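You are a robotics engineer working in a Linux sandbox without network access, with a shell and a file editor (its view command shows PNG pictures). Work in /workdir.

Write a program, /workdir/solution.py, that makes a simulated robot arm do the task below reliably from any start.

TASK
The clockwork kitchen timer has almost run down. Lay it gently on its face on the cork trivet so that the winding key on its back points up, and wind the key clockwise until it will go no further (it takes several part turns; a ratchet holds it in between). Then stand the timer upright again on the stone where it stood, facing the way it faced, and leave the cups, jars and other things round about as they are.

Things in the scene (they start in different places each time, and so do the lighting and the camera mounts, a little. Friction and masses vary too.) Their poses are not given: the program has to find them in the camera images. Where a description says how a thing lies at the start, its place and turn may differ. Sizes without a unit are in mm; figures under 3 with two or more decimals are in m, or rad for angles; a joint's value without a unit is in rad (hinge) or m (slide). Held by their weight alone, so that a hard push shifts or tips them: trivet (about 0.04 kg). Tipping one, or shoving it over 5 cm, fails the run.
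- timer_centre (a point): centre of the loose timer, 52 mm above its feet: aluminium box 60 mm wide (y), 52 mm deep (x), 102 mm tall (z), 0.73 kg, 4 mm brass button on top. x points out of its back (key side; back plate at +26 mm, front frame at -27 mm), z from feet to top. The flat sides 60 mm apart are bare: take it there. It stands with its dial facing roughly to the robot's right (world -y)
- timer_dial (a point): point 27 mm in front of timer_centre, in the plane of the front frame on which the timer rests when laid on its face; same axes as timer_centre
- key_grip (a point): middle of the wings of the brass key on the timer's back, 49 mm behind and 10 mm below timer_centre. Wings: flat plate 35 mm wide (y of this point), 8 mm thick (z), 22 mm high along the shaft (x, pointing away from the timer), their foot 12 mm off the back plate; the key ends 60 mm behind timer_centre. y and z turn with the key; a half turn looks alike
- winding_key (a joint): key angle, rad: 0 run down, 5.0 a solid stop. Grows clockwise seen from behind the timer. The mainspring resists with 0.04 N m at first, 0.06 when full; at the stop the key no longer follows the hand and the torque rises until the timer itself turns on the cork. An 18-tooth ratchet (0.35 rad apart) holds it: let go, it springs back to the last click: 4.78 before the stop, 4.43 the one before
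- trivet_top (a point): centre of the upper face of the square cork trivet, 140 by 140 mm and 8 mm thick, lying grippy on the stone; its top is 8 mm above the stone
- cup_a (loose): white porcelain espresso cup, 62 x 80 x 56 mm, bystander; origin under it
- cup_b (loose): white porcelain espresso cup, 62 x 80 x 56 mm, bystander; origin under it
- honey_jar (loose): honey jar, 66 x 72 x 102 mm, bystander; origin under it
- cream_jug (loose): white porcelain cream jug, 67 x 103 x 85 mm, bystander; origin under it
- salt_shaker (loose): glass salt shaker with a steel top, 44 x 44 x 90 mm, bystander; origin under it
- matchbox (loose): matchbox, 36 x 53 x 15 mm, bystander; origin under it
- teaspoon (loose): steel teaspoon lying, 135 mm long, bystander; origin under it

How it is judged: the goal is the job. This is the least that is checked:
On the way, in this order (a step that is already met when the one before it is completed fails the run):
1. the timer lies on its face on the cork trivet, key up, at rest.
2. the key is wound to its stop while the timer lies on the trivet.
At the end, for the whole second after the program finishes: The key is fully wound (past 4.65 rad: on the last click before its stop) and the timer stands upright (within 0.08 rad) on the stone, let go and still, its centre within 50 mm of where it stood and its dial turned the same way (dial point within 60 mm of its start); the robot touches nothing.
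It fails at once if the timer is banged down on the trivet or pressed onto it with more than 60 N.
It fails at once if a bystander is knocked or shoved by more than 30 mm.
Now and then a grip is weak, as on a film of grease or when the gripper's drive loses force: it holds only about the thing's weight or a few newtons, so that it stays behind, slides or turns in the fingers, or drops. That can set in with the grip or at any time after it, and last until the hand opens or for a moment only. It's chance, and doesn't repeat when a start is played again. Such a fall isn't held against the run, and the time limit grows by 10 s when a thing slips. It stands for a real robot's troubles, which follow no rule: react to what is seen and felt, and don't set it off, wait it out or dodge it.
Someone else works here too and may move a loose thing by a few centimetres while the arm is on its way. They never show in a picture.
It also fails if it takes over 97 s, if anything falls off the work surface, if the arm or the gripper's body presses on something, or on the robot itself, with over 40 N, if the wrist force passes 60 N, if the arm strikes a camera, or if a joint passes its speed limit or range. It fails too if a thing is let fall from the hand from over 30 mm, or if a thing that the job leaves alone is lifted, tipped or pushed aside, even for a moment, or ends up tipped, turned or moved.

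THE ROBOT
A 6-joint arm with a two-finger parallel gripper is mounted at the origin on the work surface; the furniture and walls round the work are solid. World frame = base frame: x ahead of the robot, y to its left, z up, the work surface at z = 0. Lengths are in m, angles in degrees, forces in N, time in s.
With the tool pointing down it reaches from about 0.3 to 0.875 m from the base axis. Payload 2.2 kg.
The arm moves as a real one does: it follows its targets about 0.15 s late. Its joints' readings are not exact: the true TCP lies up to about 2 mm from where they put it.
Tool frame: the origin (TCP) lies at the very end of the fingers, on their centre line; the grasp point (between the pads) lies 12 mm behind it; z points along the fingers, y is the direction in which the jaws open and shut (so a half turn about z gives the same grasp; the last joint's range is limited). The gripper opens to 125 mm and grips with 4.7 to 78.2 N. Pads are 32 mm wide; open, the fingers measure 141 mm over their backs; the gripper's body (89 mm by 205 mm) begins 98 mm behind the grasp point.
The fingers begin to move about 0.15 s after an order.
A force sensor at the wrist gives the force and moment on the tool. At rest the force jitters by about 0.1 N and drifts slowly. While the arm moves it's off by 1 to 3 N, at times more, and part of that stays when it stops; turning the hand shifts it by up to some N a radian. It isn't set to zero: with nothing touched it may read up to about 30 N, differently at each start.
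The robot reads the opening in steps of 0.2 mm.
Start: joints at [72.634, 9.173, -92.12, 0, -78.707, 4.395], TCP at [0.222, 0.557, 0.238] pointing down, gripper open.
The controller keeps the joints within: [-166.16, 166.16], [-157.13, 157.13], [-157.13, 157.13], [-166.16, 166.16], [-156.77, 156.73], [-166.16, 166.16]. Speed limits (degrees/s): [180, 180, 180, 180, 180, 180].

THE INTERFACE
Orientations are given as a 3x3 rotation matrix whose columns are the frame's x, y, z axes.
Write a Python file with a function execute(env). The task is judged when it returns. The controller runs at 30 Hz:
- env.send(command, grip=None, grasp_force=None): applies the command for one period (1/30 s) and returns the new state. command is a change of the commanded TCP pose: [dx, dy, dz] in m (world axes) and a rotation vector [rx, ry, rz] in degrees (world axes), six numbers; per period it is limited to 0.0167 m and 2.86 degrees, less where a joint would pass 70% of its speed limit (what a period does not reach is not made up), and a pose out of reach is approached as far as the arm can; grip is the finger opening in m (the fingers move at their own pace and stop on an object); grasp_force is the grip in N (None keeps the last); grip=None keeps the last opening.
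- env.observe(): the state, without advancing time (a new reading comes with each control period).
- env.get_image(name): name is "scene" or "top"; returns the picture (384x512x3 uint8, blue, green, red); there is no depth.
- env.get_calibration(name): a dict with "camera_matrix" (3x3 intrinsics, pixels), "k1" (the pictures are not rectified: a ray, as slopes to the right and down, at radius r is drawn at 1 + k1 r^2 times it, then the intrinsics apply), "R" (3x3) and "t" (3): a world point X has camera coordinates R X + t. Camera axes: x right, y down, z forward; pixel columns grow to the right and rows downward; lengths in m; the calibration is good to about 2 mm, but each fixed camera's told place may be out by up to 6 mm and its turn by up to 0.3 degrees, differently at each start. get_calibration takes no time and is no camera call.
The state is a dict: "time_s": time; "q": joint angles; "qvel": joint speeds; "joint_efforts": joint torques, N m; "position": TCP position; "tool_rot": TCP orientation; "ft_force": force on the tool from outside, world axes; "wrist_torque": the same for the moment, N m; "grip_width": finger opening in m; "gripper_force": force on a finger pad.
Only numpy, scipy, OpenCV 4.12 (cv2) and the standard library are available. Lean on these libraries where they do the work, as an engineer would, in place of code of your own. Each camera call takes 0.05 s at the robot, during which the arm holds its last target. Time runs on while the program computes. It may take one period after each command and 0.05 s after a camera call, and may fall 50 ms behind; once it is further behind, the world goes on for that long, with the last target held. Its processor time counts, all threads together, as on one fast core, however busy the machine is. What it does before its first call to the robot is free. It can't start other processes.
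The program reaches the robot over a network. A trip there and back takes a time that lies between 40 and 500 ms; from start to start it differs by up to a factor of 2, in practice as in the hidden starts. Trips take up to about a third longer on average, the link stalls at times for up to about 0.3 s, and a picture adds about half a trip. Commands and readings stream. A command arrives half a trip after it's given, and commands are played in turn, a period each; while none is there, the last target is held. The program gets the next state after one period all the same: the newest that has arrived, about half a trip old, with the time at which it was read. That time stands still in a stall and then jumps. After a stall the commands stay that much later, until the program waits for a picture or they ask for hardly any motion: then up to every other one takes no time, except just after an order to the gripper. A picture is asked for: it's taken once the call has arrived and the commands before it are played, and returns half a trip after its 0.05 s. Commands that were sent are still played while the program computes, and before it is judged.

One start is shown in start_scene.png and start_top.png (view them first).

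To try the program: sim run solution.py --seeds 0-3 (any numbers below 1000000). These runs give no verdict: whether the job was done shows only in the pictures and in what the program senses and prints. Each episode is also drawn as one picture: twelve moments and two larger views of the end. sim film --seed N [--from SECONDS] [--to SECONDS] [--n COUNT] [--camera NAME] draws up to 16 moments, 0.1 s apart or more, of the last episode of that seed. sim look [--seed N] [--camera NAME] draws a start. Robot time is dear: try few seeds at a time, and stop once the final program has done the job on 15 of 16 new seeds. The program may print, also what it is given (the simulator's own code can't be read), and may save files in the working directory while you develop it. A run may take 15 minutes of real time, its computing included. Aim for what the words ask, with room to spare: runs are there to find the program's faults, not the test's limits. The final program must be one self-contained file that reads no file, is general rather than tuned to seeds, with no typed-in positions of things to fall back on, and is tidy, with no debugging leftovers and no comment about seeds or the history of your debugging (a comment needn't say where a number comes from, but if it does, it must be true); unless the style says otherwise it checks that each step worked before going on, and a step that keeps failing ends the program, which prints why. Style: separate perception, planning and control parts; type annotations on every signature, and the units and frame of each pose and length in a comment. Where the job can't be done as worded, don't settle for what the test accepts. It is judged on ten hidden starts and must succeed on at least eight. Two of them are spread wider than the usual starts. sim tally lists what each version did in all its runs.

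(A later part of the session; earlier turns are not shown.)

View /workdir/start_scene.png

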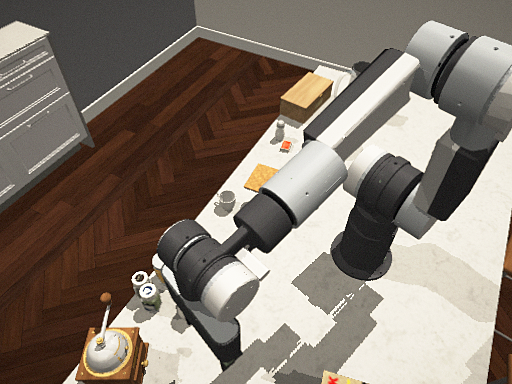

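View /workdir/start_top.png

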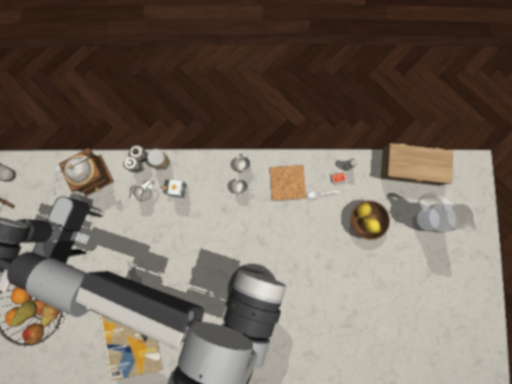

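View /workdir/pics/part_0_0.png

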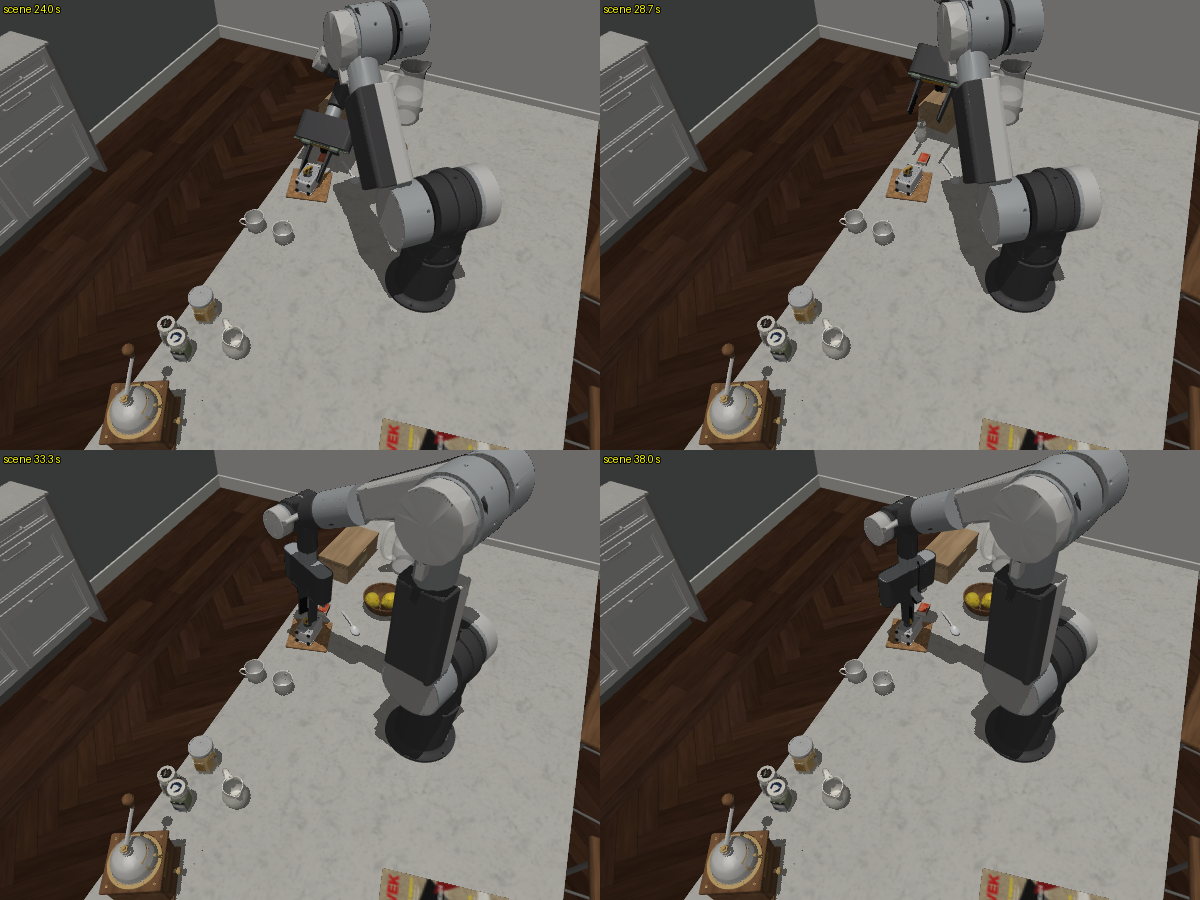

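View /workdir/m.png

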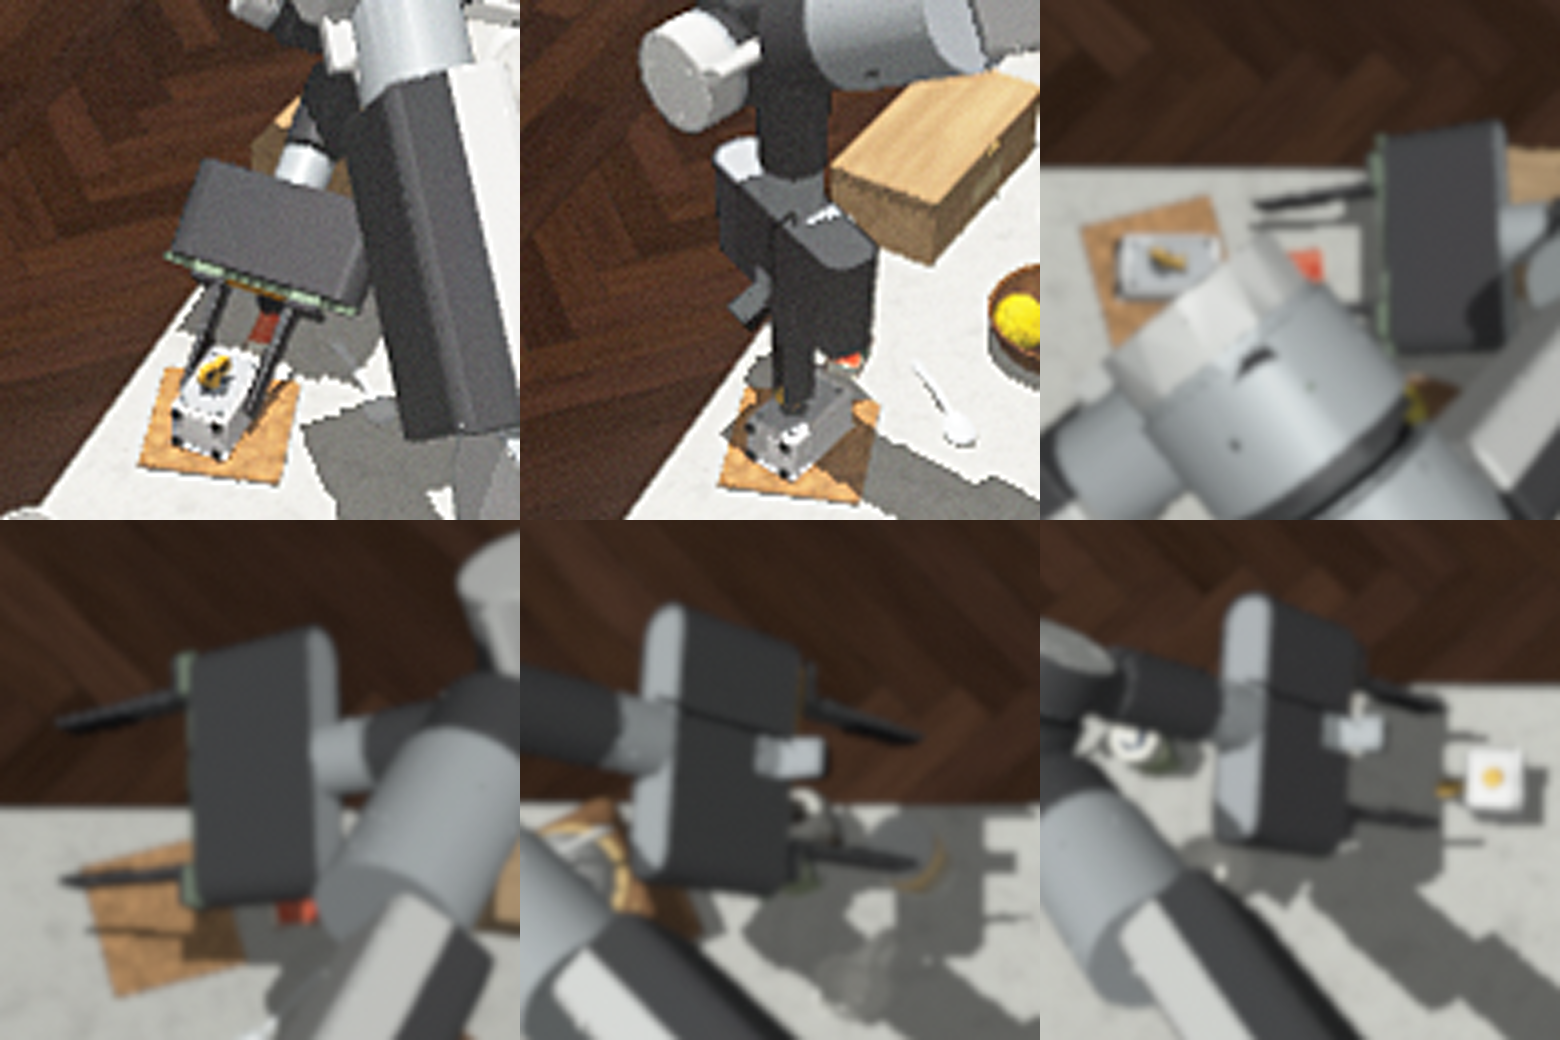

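```bash
cd /workdir; cat > dev/probe3.py <<'E'
import numpy as np, pickle, os
def execute(env):
    cal={n:env.get_calibration(n) for n in('scene','top')}
    s0=env.observe();a=env.get_image('scene');s1=env.observe();b=env.get_image('top');s=env.observe()
    print(round(s1['time_s'],3),round(s['time_s'],3),s0['position'].round(4),s0['ft_force'].round(1))
    k=0
    while os.path.exists(f'/workdir/dev/p3_{k}.pkl'):k+=1
    pickle.dump((cal,a,b,s),open(f'/workdir/dev/p3_{k}.pkl','wb'))
E
sim run dev/probe3.py --seeds 1-24 | grep -v -e peaks -e printed -e drawn | paste - - ; ls dev
cat > dev/occl.py <<'E'
import cv2,numpy as np,pickle
from scipy.spatial.transform import Rotation as Rot
AX=np.array([[0,0,1],[0,1,0],[0,-1,0],[0,0,1],[0,-1,0],[0,0,1.]])
OFF=np.array([[0,0,.3396],[0,.0159,0],[0,0,.4041],[0,0,.5444],[0,-.0618,0],[0,0,.3934]])
def frames(q):
    R=np.eye(3);p=np.zeros(3);o=[]
    for a,d,r in zip(AX,OFF,Rot.from_rotvec(AX*np.radians(q)[:,None]).as_matrix()):
        p=p+R@d;R=R@r;o.append((p,R))
    o[-1]=(p,R@np.diag([-1,-1,1.]));return o
CYL=[(0,(0,0,-.34),(0,0,0),.085),(0,(0,-.10,0),(0,.19,0),.085),(1,(0,.13,0),(0,.13,.40),.07),(2,(0,-.075,0),(0,.19,0),.085),
(2,(0,0,0),(0,0,.43),.06),(3,(0,0,-.12),(0,0,0),.04),(3,(0,-.11,0),(0,.06,0),.05),(5,(0,0,-.39),(0,0,-.2),.036)]
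BOX=[((-.03,-.103,-.2),(.03,.103,-.11)),((-.06,-.015,-.125),(-.03,.015,-.09))]
def proj(c,X):
    x=X@c['R'].T+c['t'];n=x[:,:2]/x[:,2:];n=n*(1+c['k1']*(n*n).sum(1,keepdims=True));return n@c['camera_matrix'][:2,:2].T+c['camera_matrix'][:2,2]
import itertools
def draw(im,c,s):
    F=frames(s['q']);im=cv2.resize(im,None,fx=2,fy=2,interpolation=cv2.INTER_CUBIC);S=[]
    for j,a,b,r in CYL:
        a,b=np.array(a),np.array(b);u=np.linalg.svd((b-a)[None])[2][1:];t=np.linspace(0,6.28,16);ring=r*np.c_[np.cos(t),np.sin(t)]@u
        S.append(np.r_[a+ring,b+ring]@F[j][1].T+F[j][0])
    w=s['grip_width']/2
    for lo,hi in BOX+[((-.016,w,-.11),(.016,w+.01,0)),((-.016,-w-.01,-.11),(.016,-w,0))]:
        S.append(np.array(list(itertools.product(*zip(lo,hi))))@F[5][1].T+F[5][0])
    for X in S:cv2.polylines(im,[cv2.convexHull((proj(c,X)*2+.5).round().astype(np.int32))],True,(0,255,0))
    return im
cal,log,ims,marks=pickle.load(open('dev/p2_0.pkl','rb'));d={n:(a,b,s) for n,a,b,s in ims}
print(frames(log[0]['q'])[5],log[0]['position'],log[0]['tool_rot'])
cv2.imwrite('m.png',np.vstack([np.hstack([draw(d[n][0],cal['scene'],d[n][2])[:600,200:],draw(d[n][1],cal['top'],d[n][2])[168:,100:924]]) for n in('hover','backed','wound')]))
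E
python3 dev/occl.py
```

View /workdir/m.png

```text
seed 1: ran (1.69 s)	    0.142 0.333 [0.2199 0.5522 0.2294] [ 1.1 -6.9 -3.2]
seed 2: ran (1.74 s)	    0.225 0.4 [0.2198 0.5522 0.2294] [ -0.3  -2.7 -10.5]
seed 3: ran (1.67 s)	    0.133 0.333 [0.2199 0.5522 0.2294] [ 3.4 -0.   0.3]
seed 4: ran (1.72 s)	    0.167 0.375 [0.2198 0.5522 0.2294] [-8.5 -0.7 -2.6]
seed 5: ran (1.84 s)	    0.117 0.492 [0.2199 0.5522 0.2294] [ 1.7 -8.6 -1.7]
seed 6: ran (1.63 s)	    0.133 0.292 [0.2199 0.5522 0.2294] [-3.8  9.7  1.1]
seed 7: ran (1.59 s)	    0.108 0.267 [0.2199 0.5522 0.2294] [ 2.  -6.8  0.8]
seed 8: ran (1.65 s)	    0.142 0.317 [0.2198 0.5522 0.2294] [-0.1  0.4  6.2]
seed 9: ran (1.6 s)	    0.117 0.267 [0.2198 0.5522 0.2294] [-3.8 -2.5 -5.4]
seed 10: ran (1.67 s)	    0.142 0.325 [0.2198 0.5522 0.2294] [ 2.4 12.6  7.4]
seed 11: ran (1.67 s)	    0.15 0.333 [0.2199 0.5522 0.2294] [-5.7  3.6 -4.3]
seed 12: ran (1.65 s)	    0.125 0.308 [0.2198 0.5522 0.2294] [ 2.9  9.5 -2.4]
seed 13: ran (1.65 s)	    0.117 0.308 [0.2198 0.5522 0.2294] [-1.8 16.7  4.7]
seed 14: ran (1.59 s)	    0.117 0.258 [0.2199 0.5522 0.2294] [ 4.7  3.6 -2. ]
seed 15: ran (1.7 s)	    0.15 0.358 [0.2199 0.5522 0.2294] [-1.7 -1.5  3.4]
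seed 16: ran (1.63 s)	    0.142 0.292 [0.2199 0.5522 0.2294] [ 4.2 -1.1  4.6]
seed 17: ran (1.73 s)	    0.158 0.383 [0.2198 0.5522 0.2294] [ 9.6  1.3 -3.2]
seed 18: ran (1.72 s)	    0.158 0.367 [0.2199 0.5522 0.2294] [-4.1 -6.8  0.5]
seed 19: ran (1.82 s)	    0.267 0.458 [0.2199 0.5522 0.2294] [-3.1 -7.8  8.1]
seed 20: ran (1.59 s)	    0.117 0.267 [0.2199 0.5522 0.2294] [ 8.1 -1.7  1.6]
seed 21: ran (1.59 s)	    0.125 0.258 [0.2199 0.5522 0.2294] [-4.7  4.5 -0.6]
seed 22: ran (1.77 s)	    0.158 0.425 [0.2198 0.5522 0.2294] [ -3.2  -7.9 -13.8]
seed 23: ran (1.68 s)	    0.142 0.333 [0.2199 0.5522 0.2294] [-9.9  6.2 -1.1]
seed 24: ran (1.72 s)	    0.158 0.35 [0.2199 0.5522 0.2294] [-1.5 -1.8  3.3]
24 run	
col.py
kin.py
p1_0.pkl
p2_0.pkl
p3_0.pkl
p3_1.pkl
p3_10.pkl
p3_11.pkl
p3_12.pkl
p3_13.pkl
p3_14.pkl
p3_15.pkl
p3_16.pkl
p3_17.pkl
p3_18.pkl
p3_19.pkl
p3_2.pkl
p3_20.pkl
p3_21.pkl
p3_22.pkl
p3_23.pkl
p3_3.pkl
p3_4.pkl
p3_5.pkl
p3_6.pkl
p3_7.pkl
p3_8.pkl
p3_9.pkl
plot.py
probe1.py
probe3.py
proto.py
show.py
(array([0.219815  , 0.55212466, 0.22924523]), array([[ 0.37111341,  0.92856094, -0.00702992],
       [ 0.92844356, -0.37117855, -0.01479992],
       [-0.01635198, -0.00103444, -0.99986576]])) [0.21985524 0.55208605 0.22921115] [[ 0.37111341  0.92856094 -0.00702992]
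 [ 0.92844356 -0.37117855 -0.01479992]
 [-0.01635198 -0.00103444 -0.99986576]]
```

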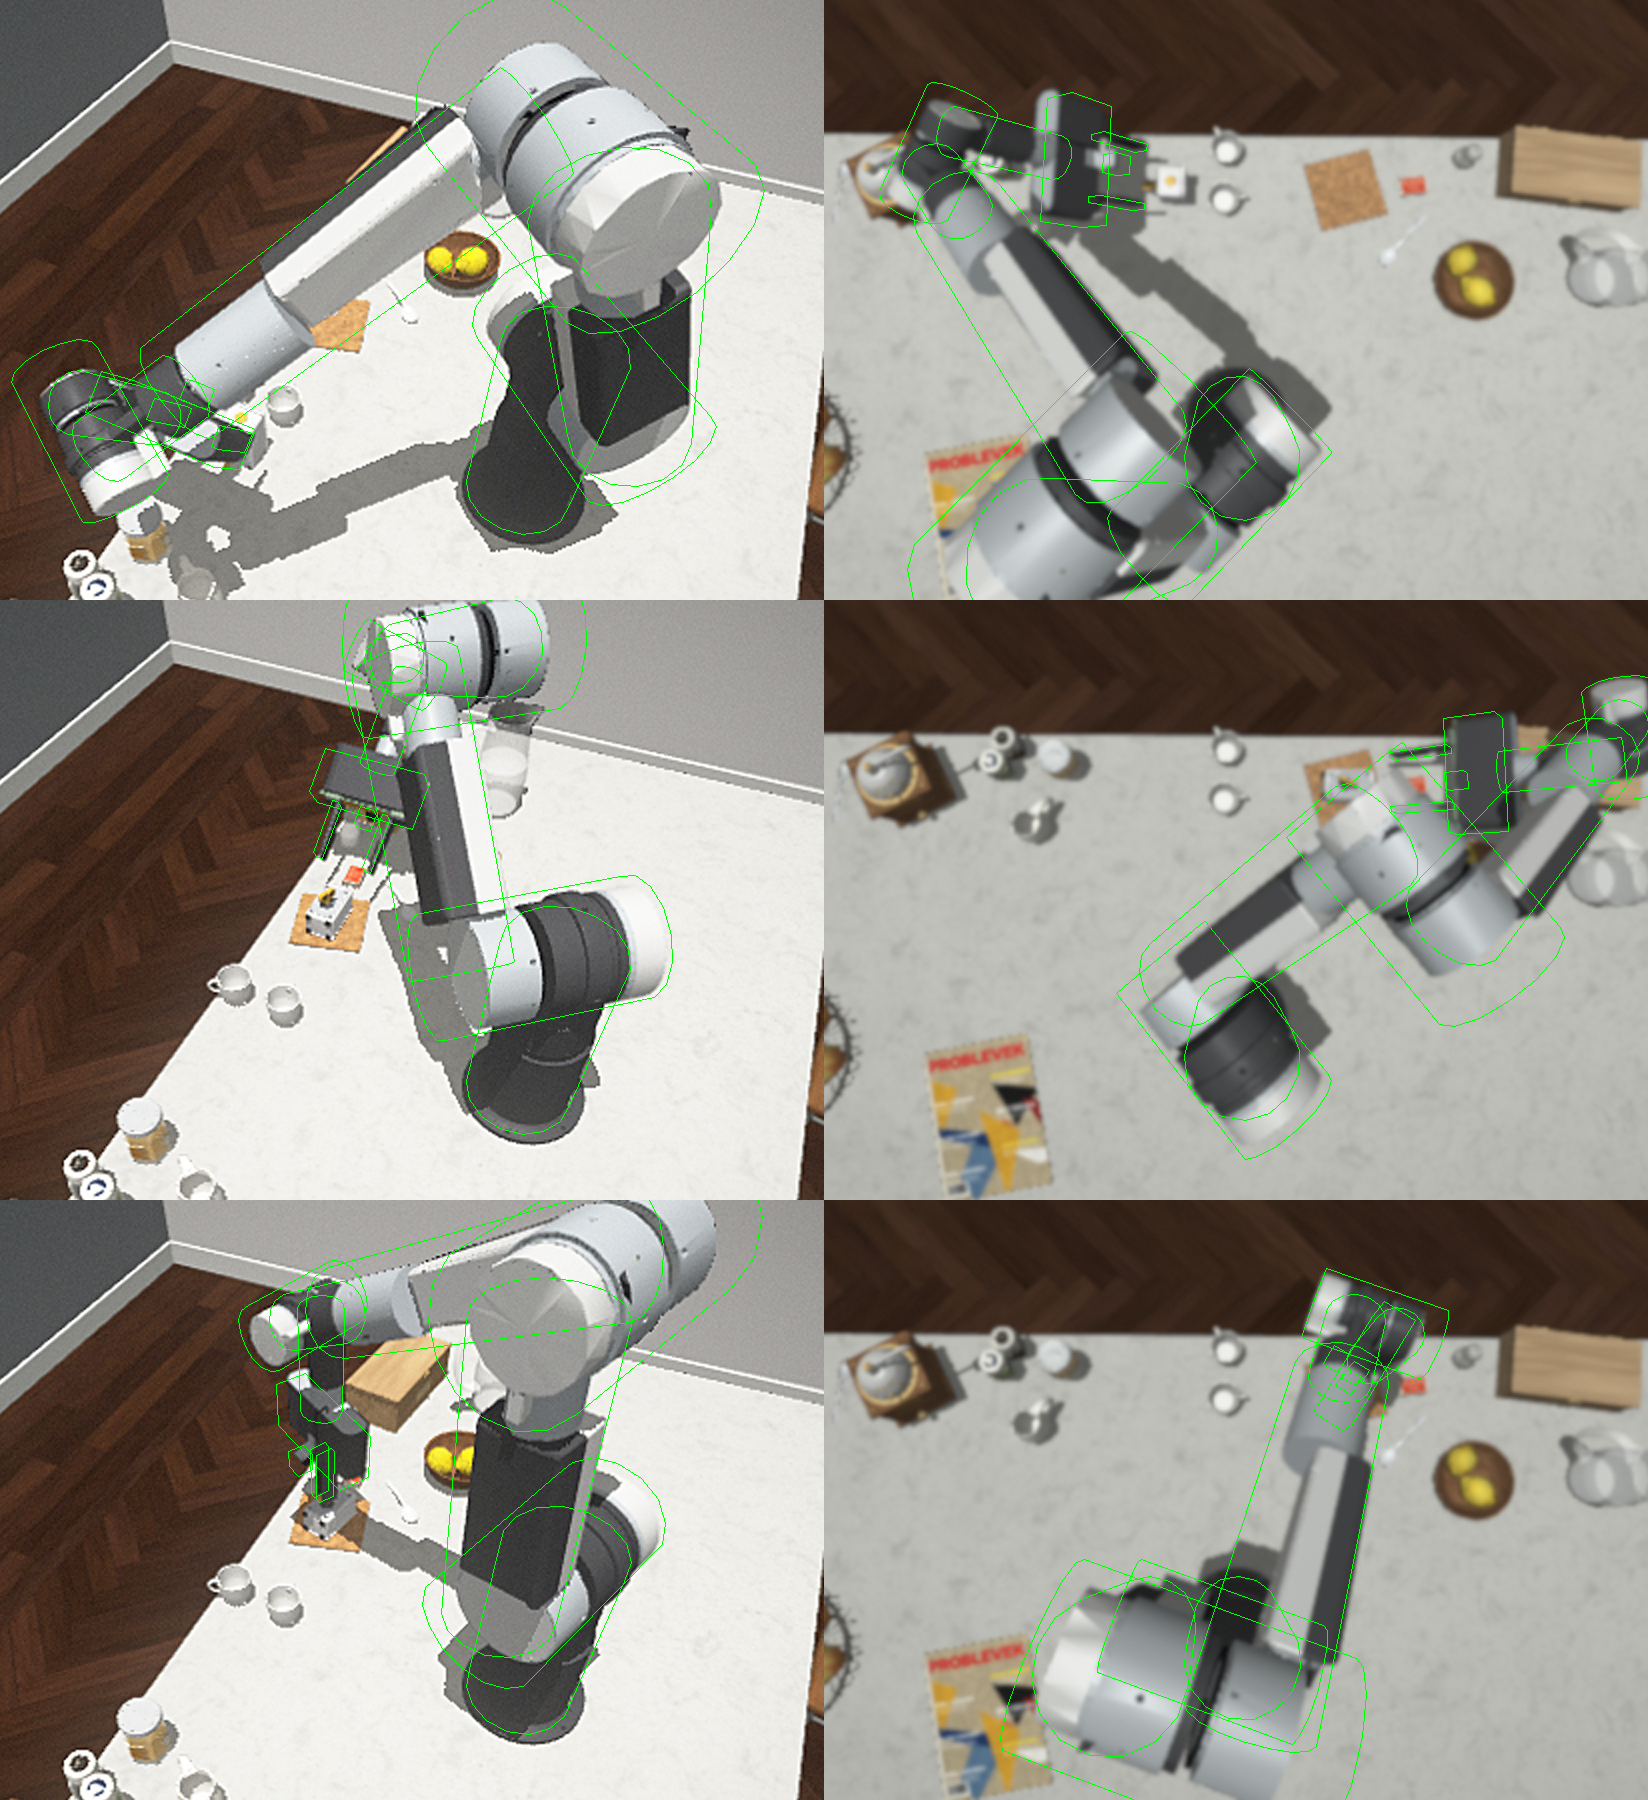

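```bash
cd /workdir; cat > dev/a_head.py <<'E'
"""Lay a clockwork timer on its face on a trivet, wind it fully, stand it back.

Lengths are in m, angles in rad, forces in N and times in s unless noted.
Frames:
  world  robot base: x ahead, y left, z up, the stone at z = 0
  tool   origin at the finger tips, z along the fingers, y along the jaw travel
  timer  origin at its centre, x out of its back (key side), z from feet to top
"""
from __future__ import annotations

from dataclasses import dataclass
from itertools import product
from typing import Any, Callable, Iterator, Sequence

import cv2
import numpy as np
from numpy.typing import ArrayLike
from scipy.ndimage import map_coordinates, uniform_filter1d
from scipy.optimize import differential_evolution, least_squares
from scipy.spatial.transform import Rotation, Slerp

Array = np.ndarray
X, Y, Z = np.eye(3)
DEG = np.pi / 180


class Failure(Exception):
    """A step cannot be done; the message says why."""


# ============================================================== geometry

@dataclass(frozen=True)
class Pose:
    """A frame within a parent frame."""
    p: Array  # origin, m, parent frame
    R: Array  # columns are the frame's axes, parent frame

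    def __matmul__(self, other: Pose) -> Pose:
        return Pose(self.p + self.R @ other.p, self.R @ other.R)

    def inverse(self) -> Pose:
        return Pose(-self.R.T @ self.p, self.R.T)

    def apply(self, points: Array) -> Array:
        """Points (m) from this frame into the parent frame."""
        return points @ self.R.T + self.p

    def shifted(self, offset: Array) -> Pose:
        """Moved by an offset (m, parent frame)."""
        return Pose(self.p + offset, self.R)

    def at_height(self, z: float) -> Pose:
        """With its origin at height z (m, parent frame)."""
        return self.shifted((z - self.p[2]) * Z)


def turn(axis: Array, angle: ArrayLike) -> Array:
    """Rotation matrix (or a stack of them) about a unit axis."""
    return Rotation.from_rotvec(np.multiply.outer(angle, axis)).as_matrix()


def rotation_between(start: Array, end: Array) -> Array:
    """Rotation vector (rad, parent frame) from one orientation to another."""
    return Rotation.from_matrix(end @ start.T).as_rotvec()


def azimuth(vector: Array) -> float:
    return float(np.arctan2(vector[1], vector[0]))


def wrap(angle: float, period: float = 2 * np.pi) -> float:
    """The equivalent angle nearest to zero."""
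    return (angle + period / 2) % period - period / 2


def box(low: ArrayLike, high: ArrayLike) -> Array:
    """Corners of an axis-aligned box."""
    return np.array(list(product(*zip(low, high))), float)


def cylinder(axis: int, centre: ArrayLike, length: float, radius: float) -> Array:
    """Rim points of a cylinder lying along a coordinate axis."""
    angles = np.linspace(0, 2 * np.pi, 16, endpoint=False)
    rims = [(end, radius * np.cos(a), radius * np.sin(a))
            for end in (-length / 2, length / 2) for a in angles]
    return np.roll(rims, axis, axis=1) + centre


# ============================================================== the things

# Timer; m, timer frame.
CASE_LOW, CASE_HIGH = np.array([-0.027, -0.030, -0.051]), np.array([0.026, 0.030, 0.051])
CASE_WIDTH = 0.060
BUTTON = np.array([0.0, 0.0, 0.054])
KEY = np.array([0.049, 0.0, -0.010])
WINGS = box((-0.011, -0.0175, -0.004), (0.011, 0.0175, 0.004))  # about KEY, run down
WING_THICKNESS = 0.008
OUTLINE = np.vstack([box((-0.027, -0.030, -0.052), (0.026, 0.030, 0.050)),
                     BUTTON, KEY + (0.011, 0, 0.010), KEY + (0.011, 0, -0.010)])
TIMER_WEIGHT = 0.73 * 9.81
KEY_STOP, LAST_CLICK, CLICK = 5.0, 4.78, 0.35

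# Ways in which the timer can rest, as its orientation in the world at zero yaw.
UPRIGHT = np.eye(3)
FACE_DOWN = turn(Y, -90 * DEG)
PROPPED_ON_KEY = turn(Y, 43 * DEG)
RESTS = (UPRIGHT, FACE_DOWN, PROPPED_ON_KEY, turn(Y, np.pi),
         turn(X, 90 * DEG), turn(X, -90 * DEG))

TRIVET_SIDE, TRIVET_TOP = 0.140, 0.008  # m
CLUTTER_TOP = 0.102  # m, world z: the tallest bystander


def underside(timer: Pose) -> float:
    """World z (m) of the lowest point of the timer at a world pose."""
    return float(timer.apply(OUTLINE)[:, 2].min())


def resting(place: Array, R: Array, support: float) -> Pose:
    """World pose of the timer over a place (m, world xy) on a surface at z = support."""
    pose = Pose(np.array([place[0], place[1], 0.0]), R)
    return pose.at_height(support - underside(pose))


def rests_as(timer: Pose, rest: Array) -> bool:
    """Whether the same side is up as in the given way of resting."""
    return bool(timer.R[2] @ rest[2] > np.cos(20 * DEG))


# ============================================================== the robot

# Joint axes and the offset (m) leading to each joint, in the preceding link's frame.
# The last link's frame is moved out to the finger tips.
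JOINT_AXES = np.array([Z, Y, -Y, Z, -Y, Z])
JOINT_OFFSETS = np.array([(0, 0, 0.3396), (0, 0.0159, 0), (0, 0, 0.4041),
                          (0, 0, 0.5444), (0, -0.0618, 0), (0, 0, 0.3934)])
JOINT_LIMITS = np.array([166.16, 157.13, 157.13, 166.16, 156.73, 166.16]) * DEG
START_JOINTS = np.array([72.634, 9.173, -92.12, 0, -78.707, 4.395]) * DEG
PAD_DEPTH = 0.012  # m from the finger tips back to the grasp point

# Convex outlines of the robot's parts; m, in the frame of the link with the given index.
HAND_BODY = box((-0.032, -0.103, -0.210), (0.032, 0.103, -0.110))
HAND_BRACKET = box((-0.060, -0.015, -0.130), (-0.030, 0.015, -0.092))
LINK_SHAPES = (
    (0, cylinder(2, (0, 0, -0.170), 0.340, 0.090)),
    (0, cylinder(1, (0, 0.035, 0), 0.270, 0.080)),
    (1, cylinder(2, (0, 0.115, 0.200), 0.400, 0.058)),
    (2, cylinder(1, (0, 0.070, 0), 0.240, 0.071)),
    (2, cylinder(2, (0, 0, 0.215), 0.430, 0.053)),
    (3, cylinder(2, (0, 0, -0.060), 0.120, 0.035)),
    (3, cylinder(1, (0, -0.022, 0), 0.165, 0.046)),
    (5, cylinder(2, (0, 0, -0.300), 0.200, 0.036)),
    (5, HAND_BODY),
    (5, HAND_BRACKET),
)


def finger_shapes(opening: float) -> list[Array]:
    """Outlines of both fingers (m, tool frame)."""
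    return [box((-0.016, side * opening / 2, -0.110), (0.016, side * (opening / 2 + 0.008), 0))
            for side in (-1, 1)]


def link_poses(joints: Array) -> list[Pose]:
    """World poses of the six links; the last one is the tool frame."""
    turns = Rotation.from_rotvec(JOINT_AXES * (joints + (0, 0, 0, 0, 0, np.pi))[:, None])
    poses = [Pose(np.zeros(3), np.eye(3))]
    for offset, R in zip(JOINT_OFFSETS, turns.as_matrix()):
        poses.append(poses[-1] @ Pose(offset, R))
    return poses[1:]


def solve_joints(tool: Pose, guess: Array) -> Array | None:
    """Joint angles near a guess that give a world pose of the tool; None if out of reach."""
    def miss(joints: Array) -> Array:
        reached = link_poses(joints)[-1]
        return np.r_[reached.p - tool.p, 0.2 * (reached.R - tool.R).ravel()]

    fit = least_squares(miss, guess, method="lm", xtol=1e-3, max_nfev=60)
    return fit.x if fit.cost < 1e-6 else None


E
cat > dev/b_perc.py <<'E'
# ============================================================== perception

class Camera:
    """A fixed camera, with a correction for the error in its told place."""

    def __init__(self, calibration: dict[str, Any]) -> None:
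        self.K = np.asarray(calibration["camera_matrix"], float)
        self.k1 = float(calibration["k1"])
        self.R = np.asarray(calibration["R"], float)
        self.told_place = -self.R.T @ np.asarray(calibration["t"], float)  # m, world
        self.correction = np.zeros(3)  # m, world

    @property
    def place(self) -> Array:
        return self.told_place + self.correction

    def project(self, points: Array) -> Array:
        """Pixels (column, row) of world points (m)."""
        rays = (points - self.place) @ self.R.T
        slopes = rays[..., :2] / rays[..., 2:]
        radial = 1 + self.k1 * (slopes[..., :1] ** 2 + slopes[..., 1:] ** 2)
        return slopes * radial * np.diag(self.K)[:2] + self.K[:2, 2]

    def lift(self, pixels: Array, z: float) -> Array:
        """World points (m) at height z that are drawn at the given pixels."""
        slopes = cv2.undistortPoints(np.asarray(pixels, float).reshape(-1, 1, 2), self.K,
                                     np.array([self.k1, 0, 0, 0]))[:, 0]
        rays = np.c_[slopes, np.ones(len(slopes))] @ self.R
        return self.place + rays * (z - self.place[2]) / rays[:, 2:]

    def unhidden(self, joints: Array, opening: float) -> Array:
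        """Image that is 1 where the robot does not block the view and 0 where it does."""
        mask = np.ones((384, 512), np.uint8)
        links = link_poses(joints)
        for link, shape in (*LINK_SHAPES, *((5, f) for f in finger_shapes(opening))):
            fill_hull(mask, self.project(links[link].apply(shape)), 0)
        return cv2.erode(mask, np.ones((3, 3), np.uint8)).astype(np.float32)


def fill_hull(image: Array, pixels: Array, value: float) -> None:
    hull = cv2.convexHull(np.round(np.clip(pixels, -5000, 5000) * 16).astype(np.int32))
    cv2.fillConvexPoly(image, hull, value, shift=4)


def blur(image: Array, sigma: float) -> Array:
    return cv2.GaussianBlur(image, (0, 0), sigma)


def sample(image: Array, pixels: Array) -> Array:
    """Interpolated image values at a two-dimensional array of pixels; 0 outside."""
    return cv2.remap(image, pixels.astype(np.float32), None, cv2.INTER_LINEAR)


class View:
    """One picture, reduced to the cues that the models are matched against."""

    def __init__(self, camera: Camera, picture: Array, joints: Array, opening: float) -> None:
        self.camera = camera
        self.clear = camera.unhidden(joints, opening)
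        colour = blur(picture.astype(np.float32), 0.6)
        coarse = colour[::4, ::4].reshape(-1, 3)
        stone = np.median(coarse[coarse[:, 0] > np.percentile(coarse[:, 0], 70)], axis=0)
        blue, green, red = cv2.split(colour / stone)
        self.brightness = (blue + green + red) / 3
        self.yellow = (np.minimum(green, red) - blue) / (self.brightness + 0.15)
        self.red = (red - green) / (self.brightness + 0.15)
        self.tint = np.minimum(np.abs(self.yellow) + np.abs(self.red), 0.3) / 0.3 * self.clear
        self.cork = np.clip(self.yellow / 0.2, 0, 1) * (self.red > 0.4 * self.yellow)

        # Brass is yellower than cork and wood, and shows only as small spots.
        gold = np.maximum(self.yellow - 0.6 * np.maximum(self.red, 0), 0)
        disc = cv2.getStructuringElement(cv2.MORPH_ELLIPSE, (11, 11))
        self.gold = gold * self.clear
        self.brass = np.tanh(blur(cv2.morphologyEx(gold, cv2.MORPH_TOPHAT, disc), 1.2) / 0.15) * self.clear

        # Squared colour gradient as (cos, sin) of its doubled direction, contrast-normalised.
        tone = np.sqrt(colour / stone)
        gx, gy = (cv2.Scharr(tone, cv2.CV_32F, *order) / 32 for order in ((1, 0), (0, 1)))
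        xx, xy, yy = (cv2.transform(g, np.ones((1, 3)) / 3) for g in (gx * gx, gx * gy, gy * gy))
        strength = np.sqrt(xx + yy) + 1e-6
        scale = self.clear / (strength * (np.sqrt(blur(xx + yy, 2.0)) + 0.012))
        self.edges = cv2.merge([(xx - yy) * scale, 2 * xy * scale, self.clear])

    def brass_spots(self) -> Array:
        """Pixels at which the brass cue peaks."""
        peaks = (self.brass == cv2.dilate(self.brass, np.ones((5, 5), np.uint8))) & (self.brass > 0.25)
        return np.argwhere(peaks)[:, ::-1].astype(float)


def maximise(score: Callable[[Array], Array], reach: ArrayLike) -> tuple[Array, float]:
    """Best parameters within +-reach, and their score; score takes one row per candidate."""
    fit = differential_evolution(
        lambda columns: -score(columns.T), [(-r, r) for r in reach], x0=np.zeros(len(reach)),
        popsize=14, maxiter=32, tol=1e-3, mutation=(0.4, 0.9), recombination=0.9,
        vectorized=True, updating="deferred", polish=False, rng=0)
    return fit.x, -float(fit.fun)


def case_edges() -> tuple[Array, Array, Array]:
    """Points along the case's edges (m, timer frame), and the two faces that meet at each."""
    points, directions, faces = [], [], []
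    for axis, first, second in product(range(3), (0, 1), (0, 1)):
        a, b = (axis + 1) % 3, (axis + 2) % 3
        count = round((CASE_HIGH - CASE_LOW)[axis] / 0.011)
        for along in (np.arange(count) + 0.75) / (count + 0.5):
            share = np.roll([along, first, second], axis)
            points.append(CASE_LOW + share * (CASE_HIGH - CASE_LOW))
            directions.append(np.eye(3)[axis])
            faces.append((a + 3 * first, b + 3 * second))
    return np.array(points), np.array(directions), np.array(faces)


EDGE_POINTS, EDGE_DIRECTIONS, EDGE_FACES = case_edges()
# Points in the timer frame (m) that are drawn grey, and on the key's axis.
GREY_POINTS = np.array(list(product((-0.018, 0.018), (-0.02, 0.02), (-0.04, -0.015, 0.015, 0.038))))
KEY_POINTS = KEY + np.outer((-0.005, 0.0, 0.005), X)


def timer_match(views: Sequence[View], p: Array, R: Array) -> Array:
    """How well the views show the timer at each of many world poses (p in m, R)."""
    model = np.vstack([EDGE_POINTS, EDGE_POINTS + 0.005 * EDGE_DIRECTIONS,
                       GREY_POINTS, KEY_POINTS, BUTTON])
    splits = np.cumsum([len(EDGE_POINTS), len(EDGE_POINTS), len(GREY_POINTS), len(KEY_POINTS)])
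    world = model @ R.transpose(0, 2, 1) + p[:, None]
    total = np.zeros(len(p))
    for view in views:
        edge, ahead, grey, key, button = np.split(view.camera.project(world), splits, axis=1)
        eye = np.einsum("nij,ni->nj", R, view.camera.place - p)  # m, timer frame
        facing = np.c_[eye < CASE_LOW, eye > CASE_HIGH]
        du, dv = np.moveaxis(ahead - edge, -1, 0)
        length = np.hypot(du, dv) + 1e-6
        cos2, sin2, clear = np.moveaxis(sample(view.edges, edge), -1, 0)
        across = ((dv * dv - du * du) * cos2 - 2 * du * dv * sin2) / length ** 2
        weight = facing[:, EDGE_FACES].any(axis=2) * length
        total += (weight * (across - 0.25 * clear)).sum(axis=1) / 40

        # The case hides the key and the button from most of their far side.
        sight = eye / np.linalg.norm(eye, axis=1, keepdims=True)
        for pixels, outward in ((key, sight[:, 0] + 0.55), (button, sight[:, 2])):
            found = sample(view.brass, pixels) - 0.3 * sample(view.clear, pixels)
            total += np.clip(outward / 0.3, 0, 1) * found.mean(axis=1)
        total -= sample(view.tint, grey).mean(axis=1)
    return total


def refine_resting(views: Sequence[View], guess: Pose, reach: float, swing: float) -> tuple[Pose, float]:
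    """Best world pose within a level shift (m) and a yaw of a guess, and its match."""
    def poses(x: Array) -> tuple[Array, Array]:
        return guess.p + x[:, :2] @ (X, Y), turn(Z, x[:, 2]) @ guess.R

    best, match = maximise(lambda x: timer_match(views, *poses(x)), (reach, reach, swing))
    return Pose(*(part[0] for part in poses(best[None]))), match


def search_timer(views: Sequence[View], rests: Sequence[Array], trivet: Pose,
                 near: Array, radius: float) -> tuple[Pose, float]:
    """World pose and match of the timer resting within a radius (m) of a world point."""
    yaws = turn(Z, np.arange(0, 360, 12) * DEG)
    guesses: list[tuple[float, Pose]] = []
    for rest in rests:
        R = yaws @ rest
        height = resting(near, rest, 0.0).p[2]
        places = [np.zeros((0, len(R), 3))]
        for view, mark in product(views, (KEY, BUTTON)):
            spots = view.brass_spots()
            if len(spots):
                marks = view.camera.lift(spots, height + rest[2] @ mark + TRIVET_TOP / 2)
                marks = marks[np.linalg.norm((marks - near)[:, :2], axis=1) < radius]
                places.append(marks[:, None] - R @ mark)
        p = np.concatenate(places).reshape(-1, 3)
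        if len(p):
            p[:, 2] = height + support_height(p, trivet)
            R = np.tile(R, (len(p) // len(R), 1, 1))
            match = timer_match(views, p, R)
            for _ in range(2):
                i = match.argmax()
                guesses.append((match[i], Pose(p[i], R[i])))
                match[(np.linalg.norm(p - p[i], axis=1) < 0.025) & ((R * R[i]).sum(axis=(1, 2)) > 2.6)] = -np.inf
    guesses.sort(key=lambda guess: -guess[0])
    fits = [refine_resting(views, pose, 0.009, 12 * DEG) for _, pose in guesses[:1 + len(rests) // 2]]
    return max(fits, key=lambda fit: fit[1], default=(Pose(near, UPRIGHT), -np.inf))


def support_height(places: Array, trivet: Pose) -> Array:
    """World z (m) of the surface under world points: the trivet's top or the stone."""
    inside = np.abs(trivet.inverse().apply(places)[..., :2]).max(axis=-1) < TRIVET_SIDE / 2
    return inside * TRIVET_TOP


def refine_held(views: Sequence[View], expected: Pose) -> tuple[Pose, float]:
    """World pose of the timer after any sliding and turning between the pads.

    Also returns by how much that pose matches better than the expected one does
    when allowed the cameras' error.
    """
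    def poses(x: Array) -> tuple[Array, Array]:
        return expected.p + x[:, :3] @ expected.R.T, turn(jaw_axis, x[:, 3]) @ expected.R

    def score(x: Array) -> Array:
        return timer_match(views, *poses(x)) - 4.0 * np.linalg.norm(x[:, :3], axis=1) - 0.2 * np.abs(x[:, 3])

    jaw_axis = expected.R[:, 1]
    small, match_small = maximise(score, (0.008, 0.008, 0.008, 3 * DEG))
    large, match_large = maximise(score, (0.04, 0.008, 0.04, 60 * DEG))
    print(small.round(4), round(match_small, 2), large.round(4), round(match_large, 2))
    return Pose(*(part[0] for part in poses(large[None]))), match_large - match_small


def read_key(views: Sequence[View], timer: Pose) -> float:
    """Key angle, up to half turns, from the outline of its wings."""
    half, zoom, slack = 11, 4, 2  # pixels, drawing scale, pixels
    angles = np.arange(0, 180, 4) * DEG
    match = np.zeros(len(angles))
    for view in views:
        centre = np.round(view.camera.project(timer.apply(KEY)))
        patch, clear = (cv2.getRectSubPix(image, (2 * half + 1,) * 2, tuple(centre))
                        for image in (view.gold, view.clear))
        if clear[half - 6:half + 7, half - 6:half + 7].min() < 1:
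            continue
        patch = cv2.resize(patch, None, fx=zoom, fy=zoom, interpolation=cv2.INTER_LINEAR)
        for i, R in enumerate(turn(-X, angles)):
            drawing = np.zeros(((2 * (half - slack) + 1) * zoom,) * 2, np.float32)
            pixels = view.camera.project(timer.apply(KEY + WINGS @ R.T)) - centre
            fill_hull(drawing, (pixels + half - slack + 0.5) * zoom - 0.5, 1.0)
            match[i] += cv2.matchTemplate(patch, blur(drawing, zoom), cv2.TM_CCOEFF_NORMED).max()
    return float(angles[uniform_filter1d(match, 3, mode="wrap").argmax()])


def refine_trivet(views: Sequence[View], guess: Pose, reach: float, swing: float) -> tuple[Pose, float]:
    """World pose of the trivet's top near a guess, and the share of its rim that was seen."""
    along = np.linspace(-0.45, 0.45, 10)
    side = np.array([(0.5 + step / TRIVET_SIDE, a, 0) for step in (-0.005, 0.005) for a in along])
    rim = np.stack([side @ R.T for R in turn(Z, np.arange(4) * np.pi / 2)], axis=1).reshape(-1, 3)

    def score(x: Array) -> Array:
        world = (TRIVET_SIDE * rim @ (turn(Z, x[:, 2]) @ guess.R).transpose(0, 2, 1)
                 + (guess.p + x[:, :2] @ (X, Y))[:, None])
        total = -0.5 * np.linalg.norm(x[:, :2], axis=1)
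        for view, cork in zip(views, corks):
            pixels = view.camera.project(world)
            inner, outer = np.split(sample(cork, pixels), 2, axis=1)
            clear = np.minimum(*np.split(sample(view.clear, pixels), 2, axis=1))
            total += (clear * (inner - outer)).mean(axis=1) / len(views)
        return total

    corks = [blur(view.cork, 1.0) for view in views]
    (dx, dy, yaw), seen = maximise(score, (reach, reach, swing))
    return Pose(guess.p + (dx, dy, 0), turn(Z, yaw) @ guess.R), seen


def find_trivet(view: View) -> Pose:
    """World pose of the trivet's top: the cork-coloured patch of the right size and shape."""
    mask = cv2.morphologyEx((view.cork * view.clear > 0.5).astype(np.uint8), cv2.MORPH_OPEN,
                            np.ones((3, 3), np.uint8))
    best_error, best = 0.3, None
    for contour in cv2.findContours(mask, cv2.RETR_LIST, cv2.CHAIN_APPROX_NONE)[0]:
        outline = view.camera.lift(contour[:, 0], TRIVET_TOP)[:, :2].astype(np.float32)
        centre, sides, yaw = cv2.minAreaRect(outline)
        error = (np.abs(np.divide(sides, TRIVET_SIDE) - 1).sum()
                 + abs(1 - cv2.contourArea(outline) / max(np.prod(sides), 1e-9)))
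        if error < best_error:
            best_error, best = error, Pose(np.array([*centre, TRIVET_TOP]), turn(Z, yaw * DEG))
    if best is None:
        raise Failure("the trivet is not to be seen")
    return refine_trivet([view], best, 0.008, 5 * DEG)[0]


E
cat > dev/t1.py <<'E'
import pickle,time,sys
exec(open('dev/a_head.py').read()+open('dev/b_perc.py').read())
np.set_printoptions(precision=4,suppress=True,linewidth=200)
def tile(im,v,pose,k=None,z=4,n=56):
    c=v.camera.project(pose.p).round();t=cv2.resize(cv2.getRectSubPix(im,(n+1,n+1),tuple(c)),None,fx=z,fy=z,interpolation=cv2.INTER_CUBIC)
    f=lambda P:((v.camera.project(pose.apply(P))-c+n/2+.5)*z-.5).round().astype(int)
    eye=pose.inverse().apply(v.camera.place);vis=np.r_[eye<CASE_LOW,eye>CASE_HIGH][EDGE_FACES].any(1)
    for u in f(EDGE_POINTS[vis]):cv2.circle(t,tuple(u),1,(0,200,0),-1)
    for u in f(np.array([KEY,BUTTON])):cv2.circle(t,tuple(u),1,(255,0,0),-1)
    if k is not None:cv2.polylines(t,[cv2.convexHull(f(KEY+WINGS@turn(-X,k).T))],True,(0,0,255))
    return t
def grid(out,n,path):
    while len(out)%n:out.append(out[0]*0)
    cv2.imwrite(path,np.vstack([np.hstack(out[i:i+n]) for i in range(0,len(out),n)]))
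if __name__=='__main__':
  out=[]
  for k in range(24):
    cal,a,b,s=pickle.load(open(f'dev/p3_{k}.pkl','rb'));t0=time.process_time()
    S,T=[View(Camera(cal[n]),im,s['q']*DEG,s['grip_width']) for n,im in(('scene',a),('top',b))];t1=time.process_time()
    tv=find_trivet(T);tv2,seen=refine_trivet([S],tv,.025,.5*DEG);t2=time.process_time()
    S.camera.correction=tv.p-tv2.p
    p,m=search_timer([T],[UPRIGHT],tv,np.array([.3,0,0]),.7);t3=time.process_time()
    print(k+1,tv.p[:2],(tv2.p-tv.p)[:2]*1000,round(seen,2),p.p[:2],round(azimuth(p.R[:,0])/DEG,1),round(m,2),np.round([t1-t0,t2-t1,t3-t2],2))
    out+=[tile(b,T,p),tile(a,S,p)]
  grid(out,8,'m.png')
E
python3 dev/t1.py
```

View /workdir/m.png

```text
1 [ 0.4507 -0.0904] [7.6977 0.8683] 0.38 [0.387  0.3025] 117.6 0.62 [0.04 0.02 0.04]
2 [ 0.414  -0.1941] [3.5416 5.716 ] 0.31 [0.4743 0.0872] 102.0 1.07 [0.03 0.02 0.03]
3 [ 0.4052 -0.1002] [ 5.8544 -0.3316] 0.31 [0.3384 0.3069] 111.9 1.04 [0.03 0.02 0.03]
4 [ 0.4782 -0.2318] [-9.7275 17.2307] 0.39 [0.4915 0.1418] 94.7 0.87 [0.03 0.02 0.03]
5 [ 0.4199 -0.203 ] [9.837  2.6246] 0.18 [0.4877 0.1244] 68.8 1.17 [0.02 0.03 0.04]
6 [ 0.4367 -0.1886] [7.0753 4.5889] 0.41 [0.4662 0.0824] 77.3 1.27 [0.03 0.02 0.02]
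7 [ 0.4321 -0.1148] [-10.0115   5.5841] 0.21 [0.4104 0.2344] 61.3 1.15 [0.02 0.02 0.02]
8 [ 0.4167 -0.081 ] [1.1144 2.2968] 0.11 [0.4579 0.1263] 81.0 0.89 [0.03 0.03 0.04]
9 [ 0.4245 -0.2181] [ 9.7846 -0.5235] 0.29 [0.4401 0.2309] 112.0 0.81 [0.02 0.02 0.04]
10 [ 0.4048 -0.1846] [-9.6569  5.5162] 0.17 [0.399  0.1708] 109.0 1.25 [0.02 0.02 0.02]
11 [ 0.4088 -0.1818] [3.424  2.2358] 0.25 [0.4421 0.1743] 90.8 1.04 [0.02 0.02 0.03]
12 [ 0.4401 -0.1119] [ 0.6552 -5.3829] 0.38 [0.5053 0.3173] 93.3 1.04 [0.02 0.02 0.03]
13 [ 0.3924 -0.1906] [-4.8548 -4.2657] 0.2 [0.3865 0.2208] 83.6 1.08 [0.02 0.02 0.02]
14 [ 0.4323 -0.2302] [2.6568 4.2816] 0.34 [0.4106 0.1972] 117.1 0.99 [0.02 0.02 0.03]
15 [ 0.457  -0.0558] [ 0.8734 16.1369] 0.36 [0.3503 0.277 ] 115.7 1.31 [0.02 0.02 0.03]
16 [ 0.3943 -0.124 ] [11.6815  3.025 ] 0.24 [0.4208 0.1659] 91.0 0.85 [0.02 0.02 0.03]
17 [ 0.4093 -0.0968] [-0.9456  0.4618] 0.05 [0.4422 0.0848] 89.8 1.28 [0.02 0.03 0.02]
18 [ 0.3394 -0.2496] [-3.3905 -0.0274] 0.17 [0.4977 0.1572] 63.7 1.05 [0.02 0.02 0.03]
19 [ 0.4092 -0.1544] [0.4639 1.0506] 0.21 [0.4187 0.1914] 102.5 0.62 [0.02 0.02 0.03]
20 [ 0.4281 -0.1041] [ 0.0963 -3.9777] 0.31 [0.4584 0.2447] 122.7 1.03 [0.02 0.03 0.03]
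21 [ 0.4562 -0.2171] [-7.4626 -4.2074] 0.42 [0.3378 0.296 ] 72.7 0.56 [0.02 0.02 0.03]
22 [ 0.4448 -0.1849] [-10.2474  10.2285] 0.25 [0.4639 0.1584] 95.1 0.99 [0.02 0.03 0.03]
23 [ 0.479  -0.2289] [-3.9445  6.9516] 0.35 [0.5179 0.1594] 87.6 0.93 [0.02 0.02 0.03]
24 [ 0.4494 -0.2518] [ 5.1874 -3.1723] 0.32 [0.5031 0.1234] 78.8 1.4 [0.02 0.02 0.03]
```

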